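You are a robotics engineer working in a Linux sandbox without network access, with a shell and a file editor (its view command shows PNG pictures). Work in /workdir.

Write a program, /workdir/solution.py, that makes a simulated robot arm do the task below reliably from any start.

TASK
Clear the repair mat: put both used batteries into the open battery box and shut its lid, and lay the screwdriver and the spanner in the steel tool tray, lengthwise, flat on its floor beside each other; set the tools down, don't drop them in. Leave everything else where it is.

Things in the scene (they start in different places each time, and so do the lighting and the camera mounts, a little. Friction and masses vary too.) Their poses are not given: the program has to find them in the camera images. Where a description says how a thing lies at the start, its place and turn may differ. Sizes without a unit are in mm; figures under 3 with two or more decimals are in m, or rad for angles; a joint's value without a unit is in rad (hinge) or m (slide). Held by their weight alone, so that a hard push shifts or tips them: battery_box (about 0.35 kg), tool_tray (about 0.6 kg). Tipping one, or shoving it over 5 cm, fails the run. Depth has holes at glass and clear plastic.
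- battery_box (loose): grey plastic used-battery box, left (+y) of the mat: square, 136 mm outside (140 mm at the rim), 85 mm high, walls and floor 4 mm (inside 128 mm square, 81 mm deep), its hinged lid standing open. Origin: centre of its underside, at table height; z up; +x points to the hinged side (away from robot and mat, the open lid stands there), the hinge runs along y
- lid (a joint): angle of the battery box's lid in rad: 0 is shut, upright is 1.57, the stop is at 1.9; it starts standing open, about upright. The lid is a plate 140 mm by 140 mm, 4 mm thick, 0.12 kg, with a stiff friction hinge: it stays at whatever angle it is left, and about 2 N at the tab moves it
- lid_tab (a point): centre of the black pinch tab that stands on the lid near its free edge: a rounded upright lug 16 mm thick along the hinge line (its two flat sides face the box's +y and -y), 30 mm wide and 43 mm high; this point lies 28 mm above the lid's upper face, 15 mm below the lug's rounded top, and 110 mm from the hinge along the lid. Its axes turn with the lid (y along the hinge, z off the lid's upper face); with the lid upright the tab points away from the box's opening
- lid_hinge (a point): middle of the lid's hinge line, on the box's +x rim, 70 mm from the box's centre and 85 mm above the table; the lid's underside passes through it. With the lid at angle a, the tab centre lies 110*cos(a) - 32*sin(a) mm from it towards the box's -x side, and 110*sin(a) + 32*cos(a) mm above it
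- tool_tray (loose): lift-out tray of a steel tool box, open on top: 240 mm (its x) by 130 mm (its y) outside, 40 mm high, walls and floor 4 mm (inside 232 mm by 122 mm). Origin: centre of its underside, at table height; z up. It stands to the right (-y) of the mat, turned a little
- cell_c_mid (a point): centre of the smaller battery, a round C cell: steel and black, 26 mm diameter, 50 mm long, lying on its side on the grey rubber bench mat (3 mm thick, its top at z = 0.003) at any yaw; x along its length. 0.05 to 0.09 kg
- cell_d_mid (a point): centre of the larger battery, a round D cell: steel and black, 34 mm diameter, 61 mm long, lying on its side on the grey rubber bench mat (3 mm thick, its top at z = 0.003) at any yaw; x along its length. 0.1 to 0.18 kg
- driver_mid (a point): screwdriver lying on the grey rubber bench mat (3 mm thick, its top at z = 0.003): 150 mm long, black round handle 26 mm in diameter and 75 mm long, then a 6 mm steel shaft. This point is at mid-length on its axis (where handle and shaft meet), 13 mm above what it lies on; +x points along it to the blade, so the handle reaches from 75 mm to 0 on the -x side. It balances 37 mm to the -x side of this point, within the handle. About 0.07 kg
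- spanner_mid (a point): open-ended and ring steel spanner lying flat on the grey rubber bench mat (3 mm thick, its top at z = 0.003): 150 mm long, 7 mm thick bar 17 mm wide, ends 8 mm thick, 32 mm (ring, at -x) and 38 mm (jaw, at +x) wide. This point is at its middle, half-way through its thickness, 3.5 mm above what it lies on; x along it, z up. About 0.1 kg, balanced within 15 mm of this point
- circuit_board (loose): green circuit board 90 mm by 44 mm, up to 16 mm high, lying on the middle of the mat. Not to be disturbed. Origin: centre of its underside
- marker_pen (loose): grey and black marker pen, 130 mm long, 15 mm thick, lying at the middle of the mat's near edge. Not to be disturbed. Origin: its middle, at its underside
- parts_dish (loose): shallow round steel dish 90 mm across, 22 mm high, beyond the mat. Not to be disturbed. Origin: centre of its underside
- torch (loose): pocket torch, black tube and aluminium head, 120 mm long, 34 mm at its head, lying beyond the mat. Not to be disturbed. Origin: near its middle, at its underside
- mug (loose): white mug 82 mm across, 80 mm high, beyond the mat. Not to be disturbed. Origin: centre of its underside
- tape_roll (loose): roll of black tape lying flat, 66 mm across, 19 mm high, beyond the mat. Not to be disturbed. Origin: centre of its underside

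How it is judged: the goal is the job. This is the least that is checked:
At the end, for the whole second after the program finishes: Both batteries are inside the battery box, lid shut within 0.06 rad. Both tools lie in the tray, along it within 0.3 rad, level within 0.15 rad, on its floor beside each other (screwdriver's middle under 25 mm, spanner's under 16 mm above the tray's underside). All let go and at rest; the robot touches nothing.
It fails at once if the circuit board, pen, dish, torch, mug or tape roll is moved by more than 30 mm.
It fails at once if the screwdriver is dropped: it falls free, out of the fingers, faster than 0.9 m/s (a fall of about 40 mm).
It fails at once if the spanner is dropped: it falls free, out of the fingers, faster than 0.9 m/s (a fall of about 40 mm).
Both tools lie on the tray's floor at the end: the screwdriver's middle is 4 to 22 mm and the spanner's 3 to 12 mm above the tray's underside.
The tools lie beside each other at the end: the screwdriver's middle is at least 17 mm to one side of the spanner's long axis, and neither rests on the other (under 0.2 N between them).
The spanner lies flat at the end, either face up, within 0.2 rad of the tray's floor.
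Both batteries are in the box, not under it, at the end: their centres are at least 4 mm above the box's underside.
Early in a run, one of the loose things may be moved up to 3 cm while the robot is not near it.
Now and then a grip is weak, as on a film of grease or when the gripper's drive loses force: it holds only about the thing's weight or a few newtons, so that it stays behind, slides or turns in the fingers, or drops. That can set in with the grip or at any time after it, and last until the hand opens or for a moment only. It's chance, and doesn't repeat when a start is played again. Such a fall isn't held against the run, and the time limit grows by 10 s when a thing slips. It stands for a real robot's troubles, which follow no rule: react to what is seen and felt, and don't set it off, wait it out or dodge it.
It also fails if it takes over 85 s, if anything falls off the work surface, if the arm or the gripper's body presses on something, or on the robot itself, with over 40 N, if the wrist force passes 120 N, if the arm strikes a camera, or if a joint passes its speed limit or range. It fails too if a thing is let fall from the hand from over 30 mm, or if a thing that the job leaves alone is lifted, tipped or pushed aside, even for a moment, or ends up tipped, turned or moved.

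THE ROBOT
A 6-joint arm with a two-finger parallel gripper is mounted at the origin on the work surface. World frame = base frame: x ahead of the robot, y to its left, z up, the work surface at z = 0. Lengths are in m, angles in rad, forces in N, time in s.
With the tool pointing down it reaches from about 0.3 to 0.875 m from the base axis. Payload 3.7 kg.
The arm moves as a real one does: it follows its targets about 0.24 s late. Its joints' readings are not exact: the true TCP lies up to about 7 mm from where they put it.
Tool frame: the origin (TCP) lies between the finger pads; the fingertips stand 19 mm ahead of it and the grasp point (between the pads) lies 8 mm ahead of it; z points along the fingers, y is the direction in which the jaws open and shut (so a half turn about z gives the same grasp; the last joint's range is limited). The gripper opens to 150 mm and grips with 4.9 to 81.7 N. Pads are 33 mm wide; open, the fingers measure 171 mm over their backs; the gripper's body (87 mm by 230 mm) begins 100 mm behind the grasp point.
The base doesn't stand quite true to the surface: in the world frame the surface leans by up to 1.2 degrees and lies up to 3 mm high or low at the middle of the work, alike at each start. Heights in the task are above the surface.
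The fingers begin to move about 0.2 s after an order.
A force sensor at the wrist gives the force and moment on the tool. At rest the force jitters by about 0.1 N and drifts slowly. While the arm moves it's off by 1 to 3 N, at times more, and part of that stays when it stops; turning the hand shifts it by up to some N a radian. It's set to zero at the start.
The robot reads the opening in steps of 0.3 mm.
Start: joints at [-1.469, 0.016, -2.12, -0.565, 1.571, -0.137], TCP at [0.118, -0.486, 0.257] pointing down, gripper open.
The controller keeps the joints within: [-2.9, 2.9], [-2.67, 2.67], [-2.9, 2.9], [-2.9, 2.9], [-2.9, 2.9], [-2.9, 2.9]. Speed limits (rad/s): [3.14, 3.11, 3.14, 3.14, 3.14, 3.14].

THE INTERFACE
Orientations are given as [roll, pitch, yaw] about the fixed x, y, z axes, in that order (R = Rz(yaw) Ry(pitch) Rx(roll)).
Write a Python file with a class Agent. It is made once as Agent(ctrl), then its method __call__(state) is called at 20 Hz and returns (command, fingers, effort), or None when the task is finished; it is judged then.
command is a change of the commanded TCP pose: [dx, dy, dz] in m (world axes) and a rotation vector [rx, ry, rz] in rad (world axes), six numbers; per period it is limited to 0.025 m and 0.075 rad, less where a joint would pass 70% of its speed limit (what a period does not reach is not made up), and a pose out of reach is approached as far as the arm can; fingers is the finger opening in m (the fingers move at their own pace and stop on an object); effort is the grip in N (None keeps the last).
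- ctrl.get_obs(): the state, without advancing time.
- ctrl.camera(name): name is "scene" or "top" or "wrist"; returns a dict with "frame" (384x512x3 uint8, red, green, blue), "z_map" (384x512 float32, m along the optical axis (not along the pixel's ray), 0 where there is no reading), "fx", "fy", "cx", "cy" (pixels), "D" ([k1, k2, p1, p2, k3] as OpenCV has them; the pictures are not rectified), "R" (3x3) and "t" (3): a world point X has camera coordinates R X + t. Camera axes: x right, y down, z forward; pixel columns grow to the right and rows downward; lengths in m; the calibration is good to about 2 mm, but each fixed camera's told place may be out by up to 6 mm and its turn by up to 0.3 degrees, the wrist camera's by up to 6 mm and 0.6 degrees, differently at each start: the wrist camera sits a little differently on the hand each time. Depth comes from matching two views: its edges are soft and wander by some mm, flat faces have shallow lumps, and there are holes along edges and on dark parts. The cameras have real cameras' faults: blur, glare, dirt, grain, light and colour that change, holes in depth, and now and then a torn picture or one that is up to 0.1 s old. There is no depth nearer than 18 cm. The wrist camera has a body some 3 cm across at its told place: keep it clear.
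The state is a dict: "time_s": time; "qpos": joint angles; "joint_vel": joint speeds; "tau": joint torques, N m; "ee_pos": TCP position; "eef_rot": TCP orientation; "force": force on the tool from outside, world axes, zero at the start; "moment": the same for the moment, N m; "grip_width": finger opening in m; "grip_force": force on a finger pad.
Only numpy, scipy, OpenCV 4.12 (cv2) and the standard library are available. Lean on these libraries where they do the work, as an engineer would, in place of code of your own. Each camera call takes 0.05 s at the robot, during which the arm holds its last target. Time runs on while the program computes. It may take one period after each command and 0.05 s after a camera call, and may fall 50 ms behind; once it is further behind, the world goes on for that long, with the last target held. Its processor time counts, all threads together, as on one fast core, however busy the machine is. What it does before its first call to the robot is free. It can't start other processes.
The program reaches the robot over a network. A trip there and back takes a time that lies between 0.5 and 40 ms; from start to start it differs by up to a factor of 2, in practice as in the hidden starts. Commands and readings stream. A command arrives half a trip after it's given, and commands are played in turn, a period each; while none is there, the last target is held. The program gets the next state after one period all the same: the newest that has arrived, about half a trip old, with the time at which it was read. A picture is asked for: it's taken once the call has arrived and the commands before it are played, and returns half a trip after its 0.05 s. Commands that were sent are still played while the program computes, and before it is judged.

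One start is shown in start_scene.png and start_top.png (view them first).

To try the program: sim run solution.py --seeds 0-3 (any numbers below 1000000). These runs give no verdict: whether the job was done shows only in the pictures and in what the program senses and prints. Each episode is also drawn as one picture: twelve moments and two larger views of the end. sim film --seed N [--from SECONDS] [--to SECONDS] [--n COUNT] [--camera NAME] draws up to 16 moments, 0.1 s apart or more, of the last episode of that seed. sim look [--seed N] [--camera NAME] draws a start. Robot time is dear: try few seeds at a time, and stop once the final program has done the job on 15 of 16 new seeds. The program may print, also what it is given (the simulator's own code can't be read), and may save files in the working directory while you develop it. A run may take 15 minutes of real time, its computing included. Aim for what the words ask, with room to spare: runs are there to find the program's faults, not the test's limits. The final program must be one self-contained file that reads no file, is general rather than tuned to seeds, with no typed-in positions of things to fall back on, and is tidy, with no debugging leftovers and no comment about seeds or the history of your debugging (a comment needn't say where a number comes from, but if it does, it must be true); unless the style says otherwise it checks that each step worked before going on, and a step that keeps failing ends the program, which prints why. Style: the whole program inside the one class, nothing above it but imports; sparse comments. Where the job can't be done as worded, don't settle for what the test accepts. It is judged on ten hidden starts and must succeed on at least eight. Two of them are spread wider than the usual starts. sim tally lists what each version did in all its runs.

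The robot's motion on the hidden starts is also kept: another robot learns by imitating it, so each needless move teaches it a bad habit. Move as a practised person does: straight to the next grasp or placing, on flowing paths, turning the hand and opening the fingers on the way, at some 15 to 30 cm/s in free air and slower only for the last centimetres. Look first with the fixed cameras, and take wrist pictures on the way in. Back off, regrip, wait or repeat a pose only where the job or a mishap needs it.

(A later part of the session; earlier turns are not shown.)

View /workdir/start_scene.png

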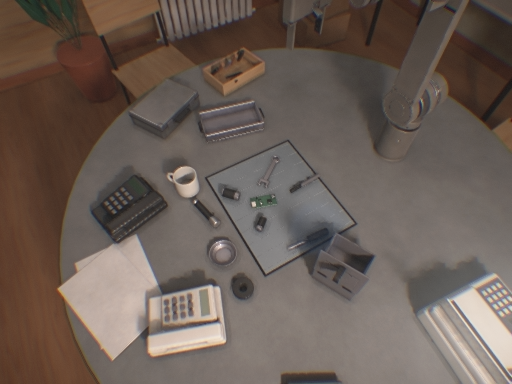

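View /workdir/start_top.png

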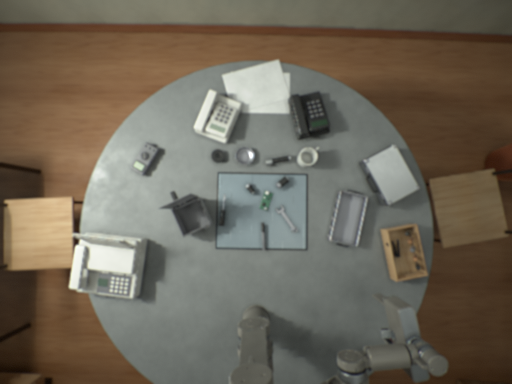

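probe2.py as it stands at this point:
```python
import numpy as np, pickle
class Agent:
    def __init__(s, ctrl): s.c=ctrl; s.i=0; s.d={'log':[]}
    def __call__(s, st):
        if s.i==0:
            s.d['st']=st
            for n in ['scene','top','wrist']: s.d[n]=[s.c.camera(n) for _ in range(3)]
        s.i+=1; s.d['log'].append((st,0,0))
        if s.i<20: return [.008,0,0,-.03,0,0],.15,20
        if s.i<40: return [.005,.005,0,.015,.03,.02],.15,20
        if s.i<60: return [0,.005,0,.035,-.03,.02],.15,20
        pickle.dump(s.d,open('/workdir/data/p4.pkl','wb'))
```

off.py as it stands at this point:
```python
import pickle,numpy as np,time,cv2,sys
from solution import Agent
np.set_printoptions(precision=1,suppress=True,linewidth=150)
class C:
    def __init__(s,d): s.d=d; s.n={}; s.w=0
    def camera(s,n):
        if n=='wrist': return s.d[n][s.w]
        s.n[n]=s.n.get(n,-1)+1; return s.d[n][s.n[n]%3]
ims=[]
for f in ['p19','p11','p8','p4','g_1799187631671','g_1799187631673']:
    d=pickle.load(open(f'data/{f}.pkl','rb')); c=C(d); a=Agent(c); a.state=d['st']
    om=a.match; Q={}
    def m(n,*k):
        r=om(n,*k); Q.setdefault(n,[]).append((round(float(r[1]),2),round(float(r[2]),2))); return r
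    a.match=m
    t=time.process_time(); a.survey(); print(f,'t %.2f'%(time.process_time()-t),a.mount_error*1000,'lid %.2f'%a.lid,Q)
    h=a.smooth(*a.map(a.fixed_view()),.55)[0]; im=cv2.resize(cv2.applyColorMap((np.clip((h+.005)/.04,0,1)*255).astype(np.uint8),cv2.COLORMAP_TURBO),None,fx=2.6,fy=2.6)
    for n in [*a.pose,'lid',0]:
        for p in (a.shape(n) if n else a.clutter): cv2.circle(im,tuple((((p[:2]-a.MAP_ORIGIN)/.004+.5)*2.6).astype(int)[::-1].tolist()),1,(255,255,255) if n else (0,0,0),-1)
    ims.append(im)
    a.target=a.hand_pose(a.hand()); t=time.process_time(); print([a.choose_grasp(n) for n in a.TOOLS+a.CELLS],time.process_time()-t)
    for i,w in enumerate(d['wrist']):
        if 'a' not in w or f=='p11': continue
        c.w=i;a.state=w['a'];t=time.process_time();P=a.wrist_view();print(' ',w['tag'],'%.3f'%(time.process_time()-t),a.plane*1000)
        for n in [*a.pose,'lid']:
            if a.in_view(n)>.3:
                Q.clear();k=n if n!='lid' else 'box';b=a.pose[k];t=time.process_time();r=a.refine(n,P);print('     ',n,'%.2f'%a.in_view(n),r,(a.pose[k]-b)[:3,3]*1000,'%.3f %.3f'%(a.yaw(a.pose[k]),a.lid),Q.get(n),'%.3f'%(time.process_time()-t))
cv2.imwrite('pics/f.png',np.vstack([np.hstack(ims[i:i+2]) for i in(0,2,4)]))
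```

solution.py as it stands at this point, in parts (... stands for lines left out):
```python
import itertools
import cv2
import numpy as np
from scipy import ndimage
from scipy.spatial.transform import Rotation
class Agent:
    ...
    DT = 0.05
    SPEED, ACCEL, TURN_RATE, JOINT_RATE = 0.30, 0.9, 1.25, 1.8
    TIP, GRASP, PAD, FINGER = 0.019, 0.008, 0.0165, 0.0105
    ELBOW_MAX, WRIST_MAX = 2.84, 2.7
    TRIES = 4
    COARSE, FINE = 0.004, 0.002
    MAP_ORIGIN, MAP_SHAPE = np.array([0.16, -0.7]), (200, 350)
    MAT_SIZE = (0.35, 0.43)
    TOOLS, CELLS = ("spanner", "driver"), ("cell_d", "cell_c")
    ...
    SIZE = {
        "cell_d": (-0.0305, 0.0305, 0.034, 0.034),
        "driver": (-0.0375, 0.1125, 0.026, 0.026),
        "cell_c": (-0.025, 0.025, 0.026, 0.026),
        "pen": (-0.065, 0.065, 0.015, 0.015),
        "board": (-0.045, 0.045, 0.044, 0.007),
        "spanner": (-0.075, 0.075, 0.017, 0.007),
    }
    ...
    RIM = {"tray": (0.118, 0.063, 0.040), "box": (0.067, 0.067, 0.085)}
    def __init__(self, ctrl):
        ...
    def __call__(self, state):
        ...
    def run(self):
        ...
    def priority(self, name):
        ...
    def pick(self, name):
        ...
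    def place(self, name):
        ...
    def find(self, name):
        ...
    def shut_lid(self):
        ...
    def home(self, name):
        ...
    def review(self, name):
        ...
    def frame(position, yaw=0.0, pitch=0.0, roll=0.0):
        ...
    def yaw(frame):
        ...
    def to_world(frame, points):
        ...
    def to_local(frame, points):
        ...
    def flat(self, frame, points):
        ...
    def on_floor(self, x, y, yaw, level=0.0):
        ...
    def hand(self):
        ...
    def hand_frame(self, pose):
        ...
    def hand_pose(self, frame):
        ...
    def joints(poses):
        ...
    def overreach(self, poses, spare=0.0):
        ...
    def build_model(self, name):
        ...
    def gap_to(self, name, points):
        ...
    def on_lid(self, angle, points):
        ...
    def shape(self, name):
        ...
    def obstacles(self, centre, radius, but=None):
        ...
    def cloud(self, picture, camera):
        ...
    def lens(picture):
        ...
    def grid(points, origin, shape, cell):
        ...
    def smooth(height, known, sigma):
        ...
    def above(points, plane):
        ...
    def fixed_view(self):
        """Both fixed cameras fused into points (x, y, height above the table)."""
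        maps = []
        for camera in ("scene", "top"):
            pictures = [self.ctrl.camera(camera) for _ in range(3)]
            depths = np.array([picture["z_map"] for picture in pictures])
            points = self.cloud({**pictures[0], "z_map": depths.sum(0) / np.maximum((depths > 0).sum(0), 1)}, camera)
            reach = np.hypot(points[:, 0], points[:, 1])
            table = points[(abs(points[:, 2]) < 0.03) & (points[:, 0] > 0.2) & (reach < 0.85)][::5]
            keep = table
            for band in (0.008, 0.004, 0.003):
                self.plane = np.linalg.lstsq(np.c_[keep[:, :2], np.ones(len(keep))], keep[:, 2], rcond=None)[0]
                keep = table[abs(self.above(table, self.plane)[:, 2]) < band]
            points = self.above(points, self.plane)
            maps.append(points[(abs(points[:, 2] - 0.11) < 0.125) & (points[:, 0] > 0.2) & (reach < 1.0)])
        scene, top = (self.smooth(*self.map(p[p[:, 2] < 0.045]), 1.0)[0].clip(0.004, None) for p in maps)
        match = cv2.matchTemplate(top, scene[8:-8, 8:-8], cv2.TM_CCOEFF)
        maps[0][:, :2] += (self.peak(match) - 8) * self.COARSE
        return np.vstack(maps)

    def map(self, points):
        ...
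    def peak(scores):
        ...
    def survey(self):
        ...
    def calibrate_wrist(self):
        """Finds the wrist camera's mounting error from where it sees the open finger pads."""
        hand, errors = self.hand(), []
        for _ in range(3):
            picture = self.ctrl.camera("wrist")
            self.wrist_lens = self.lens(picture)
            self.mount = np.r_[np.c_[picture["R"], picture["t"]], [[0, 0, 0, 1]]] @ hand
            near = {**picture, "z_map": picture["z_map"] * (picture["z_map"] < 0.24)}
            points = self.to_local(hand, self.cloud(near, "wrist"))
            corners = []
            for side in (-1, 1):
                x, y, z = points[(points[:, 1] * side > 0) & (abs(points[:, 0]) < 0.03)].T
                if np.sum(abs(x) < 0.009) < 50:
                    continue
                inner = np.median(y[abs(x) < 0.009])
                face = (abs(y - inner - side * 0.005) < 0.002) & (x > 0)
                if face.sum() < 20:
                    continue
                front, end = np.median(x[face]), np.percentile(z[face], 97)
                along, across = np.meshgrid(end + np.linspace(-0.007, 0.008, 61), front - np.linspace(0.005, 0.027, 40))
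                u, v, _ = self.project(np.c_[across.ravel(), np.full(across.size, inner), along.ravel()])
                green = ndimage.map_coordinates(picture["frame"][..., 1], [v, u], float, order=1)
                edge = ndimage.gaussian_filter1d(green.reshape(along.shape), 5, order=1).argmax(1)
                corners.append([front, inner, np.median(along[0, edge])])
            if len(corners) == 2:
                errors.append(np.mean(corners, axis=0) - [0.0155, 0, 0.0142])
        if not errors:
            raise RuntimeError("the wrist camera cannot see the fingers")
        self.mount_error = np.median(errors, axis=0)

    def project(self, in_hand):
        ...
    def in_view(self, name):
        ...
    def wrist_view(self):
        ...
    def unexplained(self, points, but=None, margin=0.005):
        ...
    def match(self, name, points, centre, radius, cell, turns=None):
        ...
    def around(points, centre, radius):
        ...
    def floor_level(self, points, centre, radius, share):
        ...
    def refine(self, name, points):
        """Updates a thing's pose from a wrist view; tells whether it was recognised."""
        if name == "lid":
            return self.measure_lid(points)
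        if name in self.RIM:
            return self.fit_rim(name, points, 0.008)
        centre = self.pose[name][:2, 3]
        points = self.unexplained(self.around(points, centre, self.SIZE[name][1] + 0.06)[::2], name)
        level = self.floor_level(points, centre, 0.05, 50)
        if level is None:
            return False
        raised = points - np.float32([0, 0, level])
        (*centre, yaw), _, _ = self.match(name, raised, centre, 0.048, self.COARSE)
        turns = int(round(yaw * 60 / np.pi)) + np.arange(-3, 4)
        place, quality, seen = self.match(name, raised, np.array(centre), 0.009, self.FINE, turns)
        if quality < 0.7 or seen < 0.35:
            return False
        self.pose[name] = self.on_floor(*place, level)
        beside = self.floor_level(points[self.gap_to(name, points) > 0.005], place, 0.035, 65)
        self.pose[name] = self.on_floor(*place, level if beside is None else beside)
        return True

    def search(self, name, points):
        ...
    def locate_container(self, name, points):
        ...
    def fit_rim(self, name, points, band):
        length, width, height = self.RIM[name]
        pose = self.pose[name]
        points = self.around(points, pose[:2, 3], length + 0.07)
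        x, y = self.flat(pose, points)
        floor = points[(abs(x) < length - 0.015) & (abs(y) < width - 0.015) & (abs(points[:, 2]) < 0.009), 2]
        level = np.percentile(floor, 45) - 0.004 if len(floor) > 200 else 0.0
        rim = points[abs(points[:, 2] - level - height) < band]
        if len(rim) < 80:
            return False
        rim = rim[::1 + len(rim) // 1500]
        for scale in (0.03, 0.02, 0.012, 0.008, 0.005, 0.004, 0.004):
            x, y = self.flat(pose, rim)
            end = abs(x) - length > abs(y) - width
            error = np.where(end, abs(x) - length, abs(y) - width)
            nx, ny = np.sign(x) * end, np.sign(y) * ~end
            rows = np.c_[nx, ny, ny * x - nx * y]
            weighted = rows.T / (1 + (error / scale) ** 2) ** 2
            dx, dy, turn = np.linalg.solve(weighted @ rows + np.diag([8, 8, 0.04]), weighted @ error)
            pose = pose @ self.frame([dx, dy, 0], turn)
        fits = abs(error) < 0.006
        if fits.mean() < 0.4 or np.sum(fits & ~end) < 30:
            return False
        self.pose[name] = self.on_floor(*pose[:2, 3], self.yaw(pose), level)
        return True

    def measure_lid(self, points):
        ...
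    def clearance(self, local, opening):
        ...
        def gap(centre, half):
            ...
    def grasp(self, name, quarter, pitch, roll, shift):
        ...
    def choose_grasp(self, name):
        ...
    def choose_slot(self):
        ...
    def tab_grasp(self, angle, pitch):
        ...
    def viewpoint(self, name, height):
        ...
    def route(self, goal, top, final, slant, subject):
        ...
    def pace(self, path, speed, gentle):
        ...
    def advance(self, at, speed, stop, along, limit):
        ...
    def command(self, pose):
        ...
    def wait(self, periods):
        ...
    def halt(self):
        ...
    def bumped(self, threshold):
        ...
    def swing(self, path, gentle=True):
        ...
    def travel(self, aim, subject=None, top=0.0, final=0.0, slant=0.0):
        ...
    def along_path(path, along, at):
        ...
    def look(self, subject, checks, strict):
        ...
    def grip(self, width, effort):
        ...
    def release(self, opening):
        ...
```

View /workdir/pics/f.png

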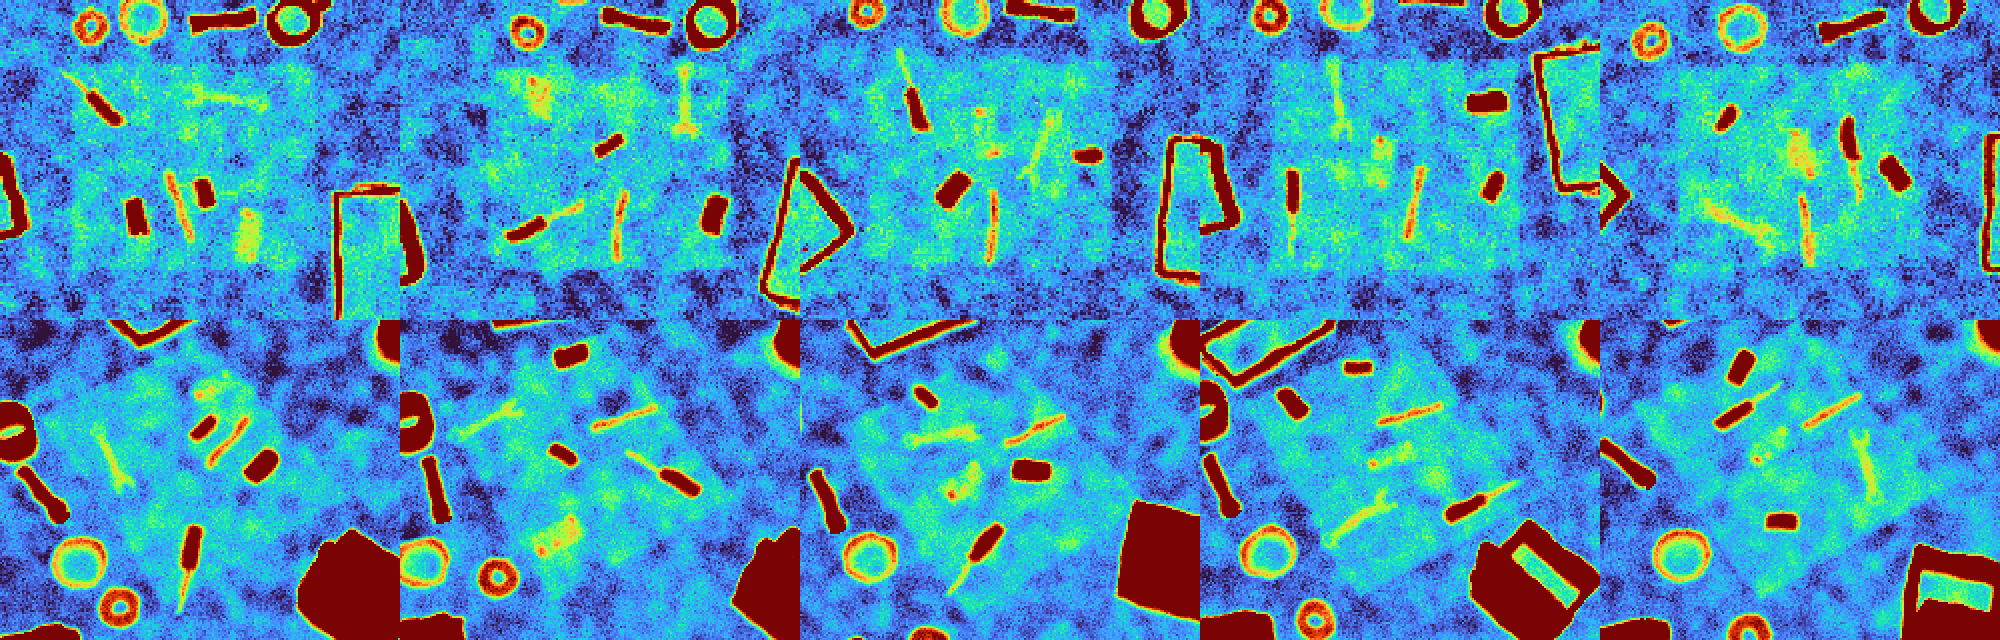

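```bash
cd /workdir; cat > ed.py <<'E'
def rep(*pairs,f='/workdir/solution.py'):
    s=open(f).read()
    for a,b in zip(pairs[::2],pairs[1::2]):
        assert s.count(a)==1,(s.count(a),a)
        s=s.replace(a,b)
    open(f,'w').write(s)
E
python3 - <<'E'
from ed import rep
rep('''& (x > 0)
''','''& (x > 0) & (z < 0.005)
''','''front, end = np.median(x[face]), np.percentile(z[face], 97)''','front = np.median(x[face])',
'end + np.linspace(-0.007, 0.008, 61)','np.linspace(0.005, 0.024, 77)',
'''        (*centre, yaw), _, _ = self.match(name, raised, centre, 0.048, self.COARSE)
''','''        for turns in (int(round(self.yaw(self.pose[name]) * 24 / np.pi)) + np.arange(-2, 3), None):
            place, quality, _ = self.match(name, raised, centre, 0.048, self.COARSE, turns)
            if name == "spanner" and turns is not None:
                reverse = self.match(name, raised, centre, 0.048, self.COARSE, turns + 24)
                place, quality = max((place, quality), reverse[:2], key=lambda fit: fit[1])
            if quality > (0.7 if name == "board" else 0.85):
                break
        *centre, yaw = place
''','if quality < 0.7 or seen < 0.35:','if quality < (0.6 if name == "board" else 0.72) or seen < 0.35:')
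E
cat > t.py <<'E'
exec(open('off.py').read().split('ims=[]')[0])
d=pickle.load(open('data/p4.pkl','rb'));a=Agent(C(d));a.state=d['st']
try:a.survey()
except Exception as e: print(e,a.pose['tray']*1000)
P=a.fixed_view();h=a.smooth(*a.map(P),.55)[0]
r=a.map(P[(P[:,2]>.02)&(P[:,2]<.052)])[1]
cv2.imwrite('pics/f.png',cv2.resize(cv2.applyColorMap((np.vstack([np.clip((h+.005)/.06,0,1),r])*255).astype(np.uint8),cv2.COLORMAP_TURBO),None,fx=3,fy=3))
E
python3 t.py
```

View /workdir/pics/f.png

```text
cannot find the tray [[ 971.8  235.5    6.6  423.5]
 [-235.6  971.7   17.9 -474.8]
 [  -2.2  -18.9  999.8   11.1]
 [   0.     0.     0.  1000. ]]
```

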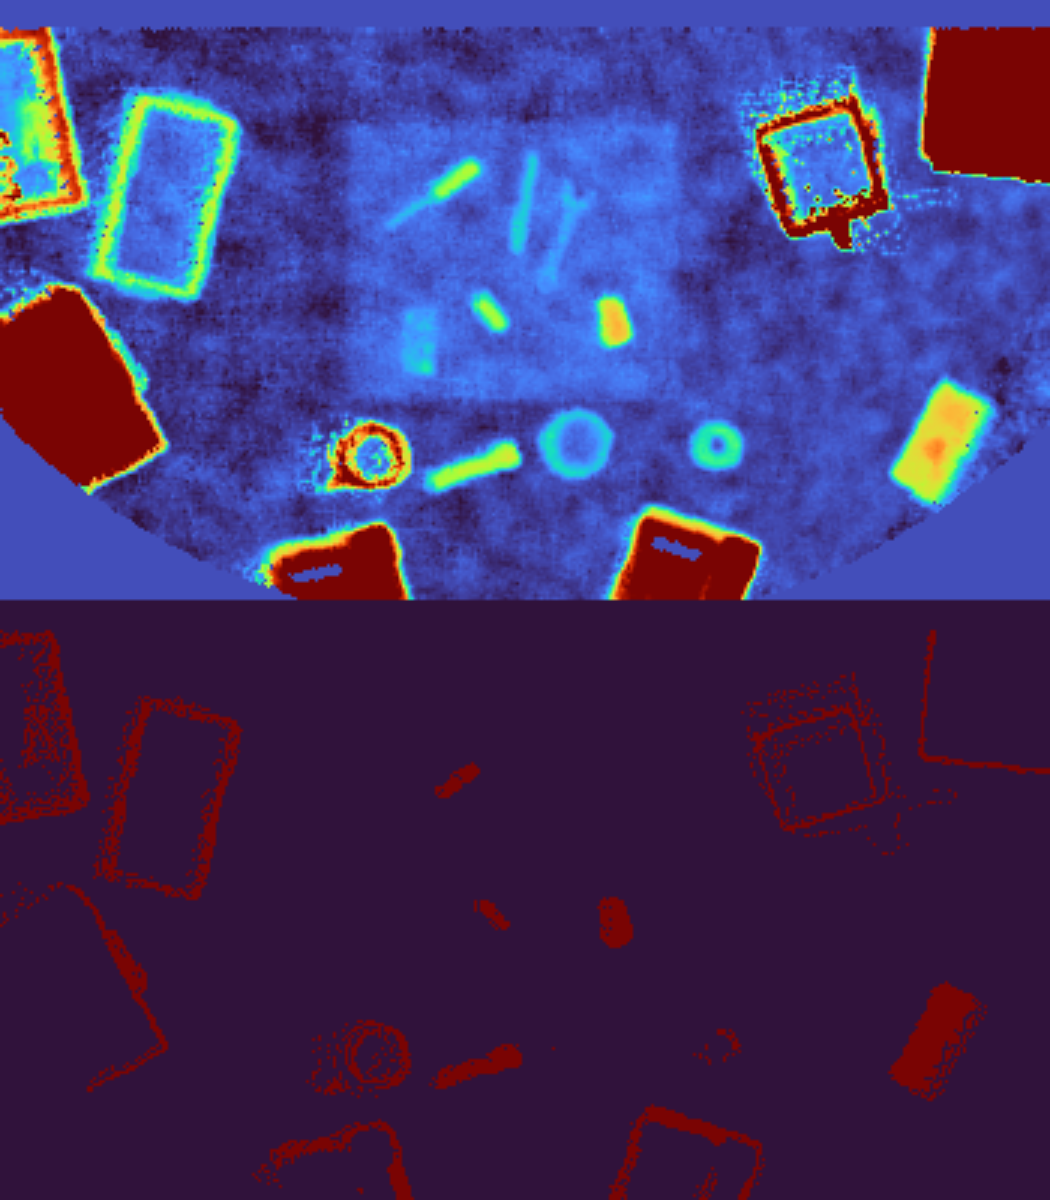

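```bash
cd /workdir; python3 - <<'E'
from ed import rep
rep('''        for scale in (0.03, 0.02, 0.012, 0.008, 0.005, 0.004, 0.004):
''','''        x, y = self.flat(pose, rim[::4])
        dx, dy = np.mgrid[-0.042:0.042:15j, -0.042:0.042:15j].reshape(2, -1, 1)
        error = np.maximum(abs(x - dx) - length, abs(y - dy) - width)
        best = np.argmax(np.exp(-(error / 0.007) ** 2).sum(1) * (1 - 2 * np.hypot(dx, dy)[:, 0]))
        pose = pose @ self.frame([dx[best, 0], dy[best, 0], 0])
        for scale in (0.01, 0.008, 0.006, 0.005, 0.004, 0.004):
''','if fits.mean() < 0.4 or','if fits.sum() < 0.5 * np.sum(abs(error) < 0.02) or',
'''            points = self.cloud({**pictures[0], "z_map": depths.sum(0) / np.maximum((depths > 0).sum(0), 1)}, camera)
''','''            agree = abs(depths - np.median(depths, axis=0)) < 0.012
            points = self.cloud({**pictures[0], "z_map": (depths * agree).sum(0) / agree.sum(0)}, camera)
''')
E
OPENBLAS_NUM_THREADS=1 python3 off.py | grep -E -A0 "^[pg]|driver [01]|spanner [01]"
cat > wrap.py <<'E'

import pickle, time as _t, traceback
np.set_printoptions(precision=1, suppress=True, linewidth=170)
_Base = Agent
class _C:
    def __init__(s, c, a): s.c, s.a, s.pics = c, a, []
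    def camera(s, n):
        p = s.c.camera(n); s.pics.append((n, p, s.a.state, dict(s.a.pose), s.a.held)); return p
class Agent(_Base):
    def __init__(s, ctrl):
        super().__init__(_C(ctrl, s)); s.log = []; s.txt = []
    def say(s, *a): s.txt.append('%5.2f ' % s.state['time_s'] + ' '.join(map(str, a)))
    def __call__(s, st):
        try: r = super().__call__(st)
        except Exception:
            print(traceback.format_exc()); r = None
        s.log.append((st, s.target.copy(), s.opening, s.held))
        if r is None:
            pickle.dump(dict(log=s.log, pics=s.ctrl.pics, pose=s.pose, txt=s.txt), open('/workdir/data/r_SEED.pkl', 'wb'))
            open('/workdir/data/r_SEED.txt', 'w').write('\n'.join(s.txt) + '\n')
        else: r = s.fault(r)
        return r
    def fault(s, r):
        F = s.__dict__.setdefault('F', FAULTS)
        s.hc = getattr(s, 'hc', 0) + 1 if s.held else 0
        if s.held in F:
            f = F[s.held]
            if (s.hc > f * 20) if f > 0 else (np.hypot(*(s.state['ee_pos'] - s.pose[s.home(s.held)][:3, 3])[:2]) < -f):
                del F[s.held]; s.fo = 3; s.say('FAULT')
        if getattr(s, 'fo', 0):
            s.fo -= 1; return r[0], s.held_width + .004, r[2]
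        return r
    def match(s, n, *k, **kw):
        r = super().match(n, *k, **kw); s.q = (round(float(r[1]), 2), round(float(r[2]), 2))
        if n not in s.pose: s.say('survey', n, np.array(r[0]) * 1000, s.q)
        return r
    def refine(s, n, P):
        if n == 'lid': return super().refine(n, P)
        s.q = ''; b = s.pose[n]; r = super().refine(n, P)
        s.say('   see', n, r, 'view %.2f' % s.in_view(n), s.to_local(b, s.pose[n][:3, 3]) * 1000, 'yaw %.3f' % s.yaw(s.pose[n]), s.q, 'hand', (s.state['ee_pos'] - s.pose[n][:3, 3]) * 1000); return r
    def measure_lid(s, P):
        r = super().measure_lid(P); s.say('   lid', r, s.lid); return r
    def search(s, n, P):
        r = super().search(n, P); s.say('   search', n, r, s.q, s.pose[n][:3, 3] * 1000); return r
    def review(s, n):
        r = super().review(n); L = np.linalg.inv(s.pose[s.home(n)]) @ s.pose[n]; s.say('   review', n, n in s.stowed, L[:3, 3] * 1000, '%.2f' % s.yaw(L)); return r
    def travel(s, aim, *a, **k):
        s.say('travel', a, aim()[0] * 1000); r = yield from super().travel(aim, *a, **k); s.say(' end', r, s.target * 1000, 'open %.1f' % (s.opening * 1000)); return r
    def grip(s, *a):
        r = yield from super().grip(*a); s.say(' grip', r, '%.1f' % (s.held_width * 1000), 'err', (s.hand_pose(s.hand()) - s.target) * 1000, s.state['force']); return r
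    def release(s, *a):
        yield from super().release(*a); s.say(' release err', (s.hand_pose(s.hand()) - s.target) * 1000, s.state['force'], [s.to_local(s.pose[n], s.target[:3]) * 1000 for n in s.RIM if s.gap_to(n, s.target[None, :3]) < .07])
    def halt(s):
        s.say(' HALT', s.forces[-1], s.forces[0]); yield from super().halt()
E
cat > dev.sh <<'E'
#!/bin/bash
# usage: [F=faults] dev.sh seeds...
for s in "$@"; do (cat solution.py; sed "s/SEED/$s/g; s/FAULTS/dict($F)/" wrap.py) > dev.py; sim run dev.py --seeds $s; done
E
chmod +x dev.sh
```

View /workdir/pics/f.png

```text
p19 t 0.63 [ 0.7 -4.2  1.4] lid 1.38 {'cell_d': [(0.96, 1.0)], 'driver': [(0.95, 1.0)], 'cell_c': [(0.93, 1.0)], 'pen': [(0.9, 1.0)], 'board': [(0.8, 1.0), (0.8, 1.0)], 'spanner': [(0.86, 1.0)]}
--
      spanner 0.70 True [-5.7 -2.2  2.2] -1.706 1.377 [(0.68, 0.9), (0.81, 0.83), (0.81, 0.83), (0.8, 0.76)] 0.055
--
      driver 0.70 True [-34.2   1.2   1.5] 0.824 1.377 [(0.94, 1.0), (0.96, 0.96)] 0.023
      spanner 1.00 True [-1.6  1.9 -1.7] 1.423 1.377 [(0.76, 1.0), (0.92, 1.0), (0.94, 1.0)] 0.022
--
      driver 0.66 True [-0.6 -0.4  0.3] 0.829 1.377 [(0.95, 0.98), (0.96, 0.95)] 0.024
      spanner 1.00 True [-0.2 -0.9 -0.2] 1.425 1.377 [(0.95, 1.0), (0.77, 1.0), (0.93, 1.0)] 0.023
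--
      spanner 0.79 True [-0.4  1.4 -0.4] 1.418 1.377 [(0.97, 0.89), (0.79, 0.86), (0.96, 0.86)] 0.023
--
      driver 1.00 True [-0.2 -2.6 -2.2] 0.802 1.377 [(0.97, 1.0), (0.94, 0.99)] 0.022
--
p11 t 0.66 [-2.9  1.1  3.6] lid 1.47 {'cell_d': [(0.92, 1.0)], 'driver': [(0.92, 1.0)], 'cell_c': [(0.94, 1.0)], 'pen': [(0.84, 1.0)], 'board': [(0.9, 1.0)], 'spanner': [(0.8, 1.0), (0.8, 1.0)]}
--
p8 t 0.64 [ 0.3 -2.8 -0.3] lid 1.47 {'cell_d': [(0.94, 1.0)], 'driver': [(0.93, 1.0)], 'cell_c': [(0.94, 1.0)], 'pen': [(0.86, 1.0)], 'board': [(0.73, 1.0), (0.73, 1.0)], 'spanner': [(0.83, 1.0)]}
--
      spanner 0.59 True [-4.3  7.5  1.1] 2.757 1.473 [(0.94, 0.96), (0.8, 0.98), (0.92, 0.93)] 0.022
--
      driver 0.83 True [-2.1  7.3  1.1] 0.368 1.473 [(0.96, 1.0), (0.98, 0.96)] 0.024
--
      spanner 0.65 True [-0.3 -0.8  0. ] 2.758 1.473 [(0.94, 0.99), (0.73, 1.0), (0.91, 0.99)] 0.024
--
      driver 0.52 True [ 0.7  0.6 -0.1] 0.352 1.473 [(0.97, 0.97), (0.98, 0.93)] 0.025
--
      spanner 0.44 True [-0.  -0.3 -0.1] 2.763 1.473 [(0.96, 0.99), (0.77, 1.0), (0.93, 0.98)] 0.023
--
      spanner 0.45 True [-0.1 -0.4 -0. ] 2.761 1.473 [(0.92, 0.88), (0.84, 0.91), (0.92, 0.82)] 0.022
--
      driver 1.00 True [-0.  -2.4  0.5] 0.326 1.473 [(0.97, 1.0), (0.93, 0.99)] 0.021
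--
p4 t 0.64 [ 2.8 -0.9  6. ] lid 1.54 {'cell_d': [(0.94, 1.0)], 'driver': [(0.93, 1.0)], 'cell_c': [(0.94, 1.0)], 'pen': [(0.83, 1.0)], 'board': [(0.87, 1.0)], 'spanner': [(0.82, 1.0), (0.82, 1.0)]}
--
g_1799187631671 t 0.62 [-1.7  0.6 -0.9] lid 1.58 {'cell_d': [(0.93, 1.0)], 'driver': [(0.94, 1.0)], 'cell_c': [(0.94, 1.0)], 'pen': [(0.86, 1.0)], 'board': [(0.67, 1.0), (0.67, 1.0)], 'spanner': [(0.86, 1.0)]}
--
g_1799187631673 t 0.62 [-0.7 -5.   0.8] lid 1.53 {'cell_d': [(0.95, 1.0)], 'driver': [(0.94, 1.0)], 'cell_c': [(0.94, 1.0)], 'pen': [(0.84, 1.0)], 'board': [(0.75, 1.0), (0.75, 1.0)], 'spanner': [(0.85, 1.0)]}
```

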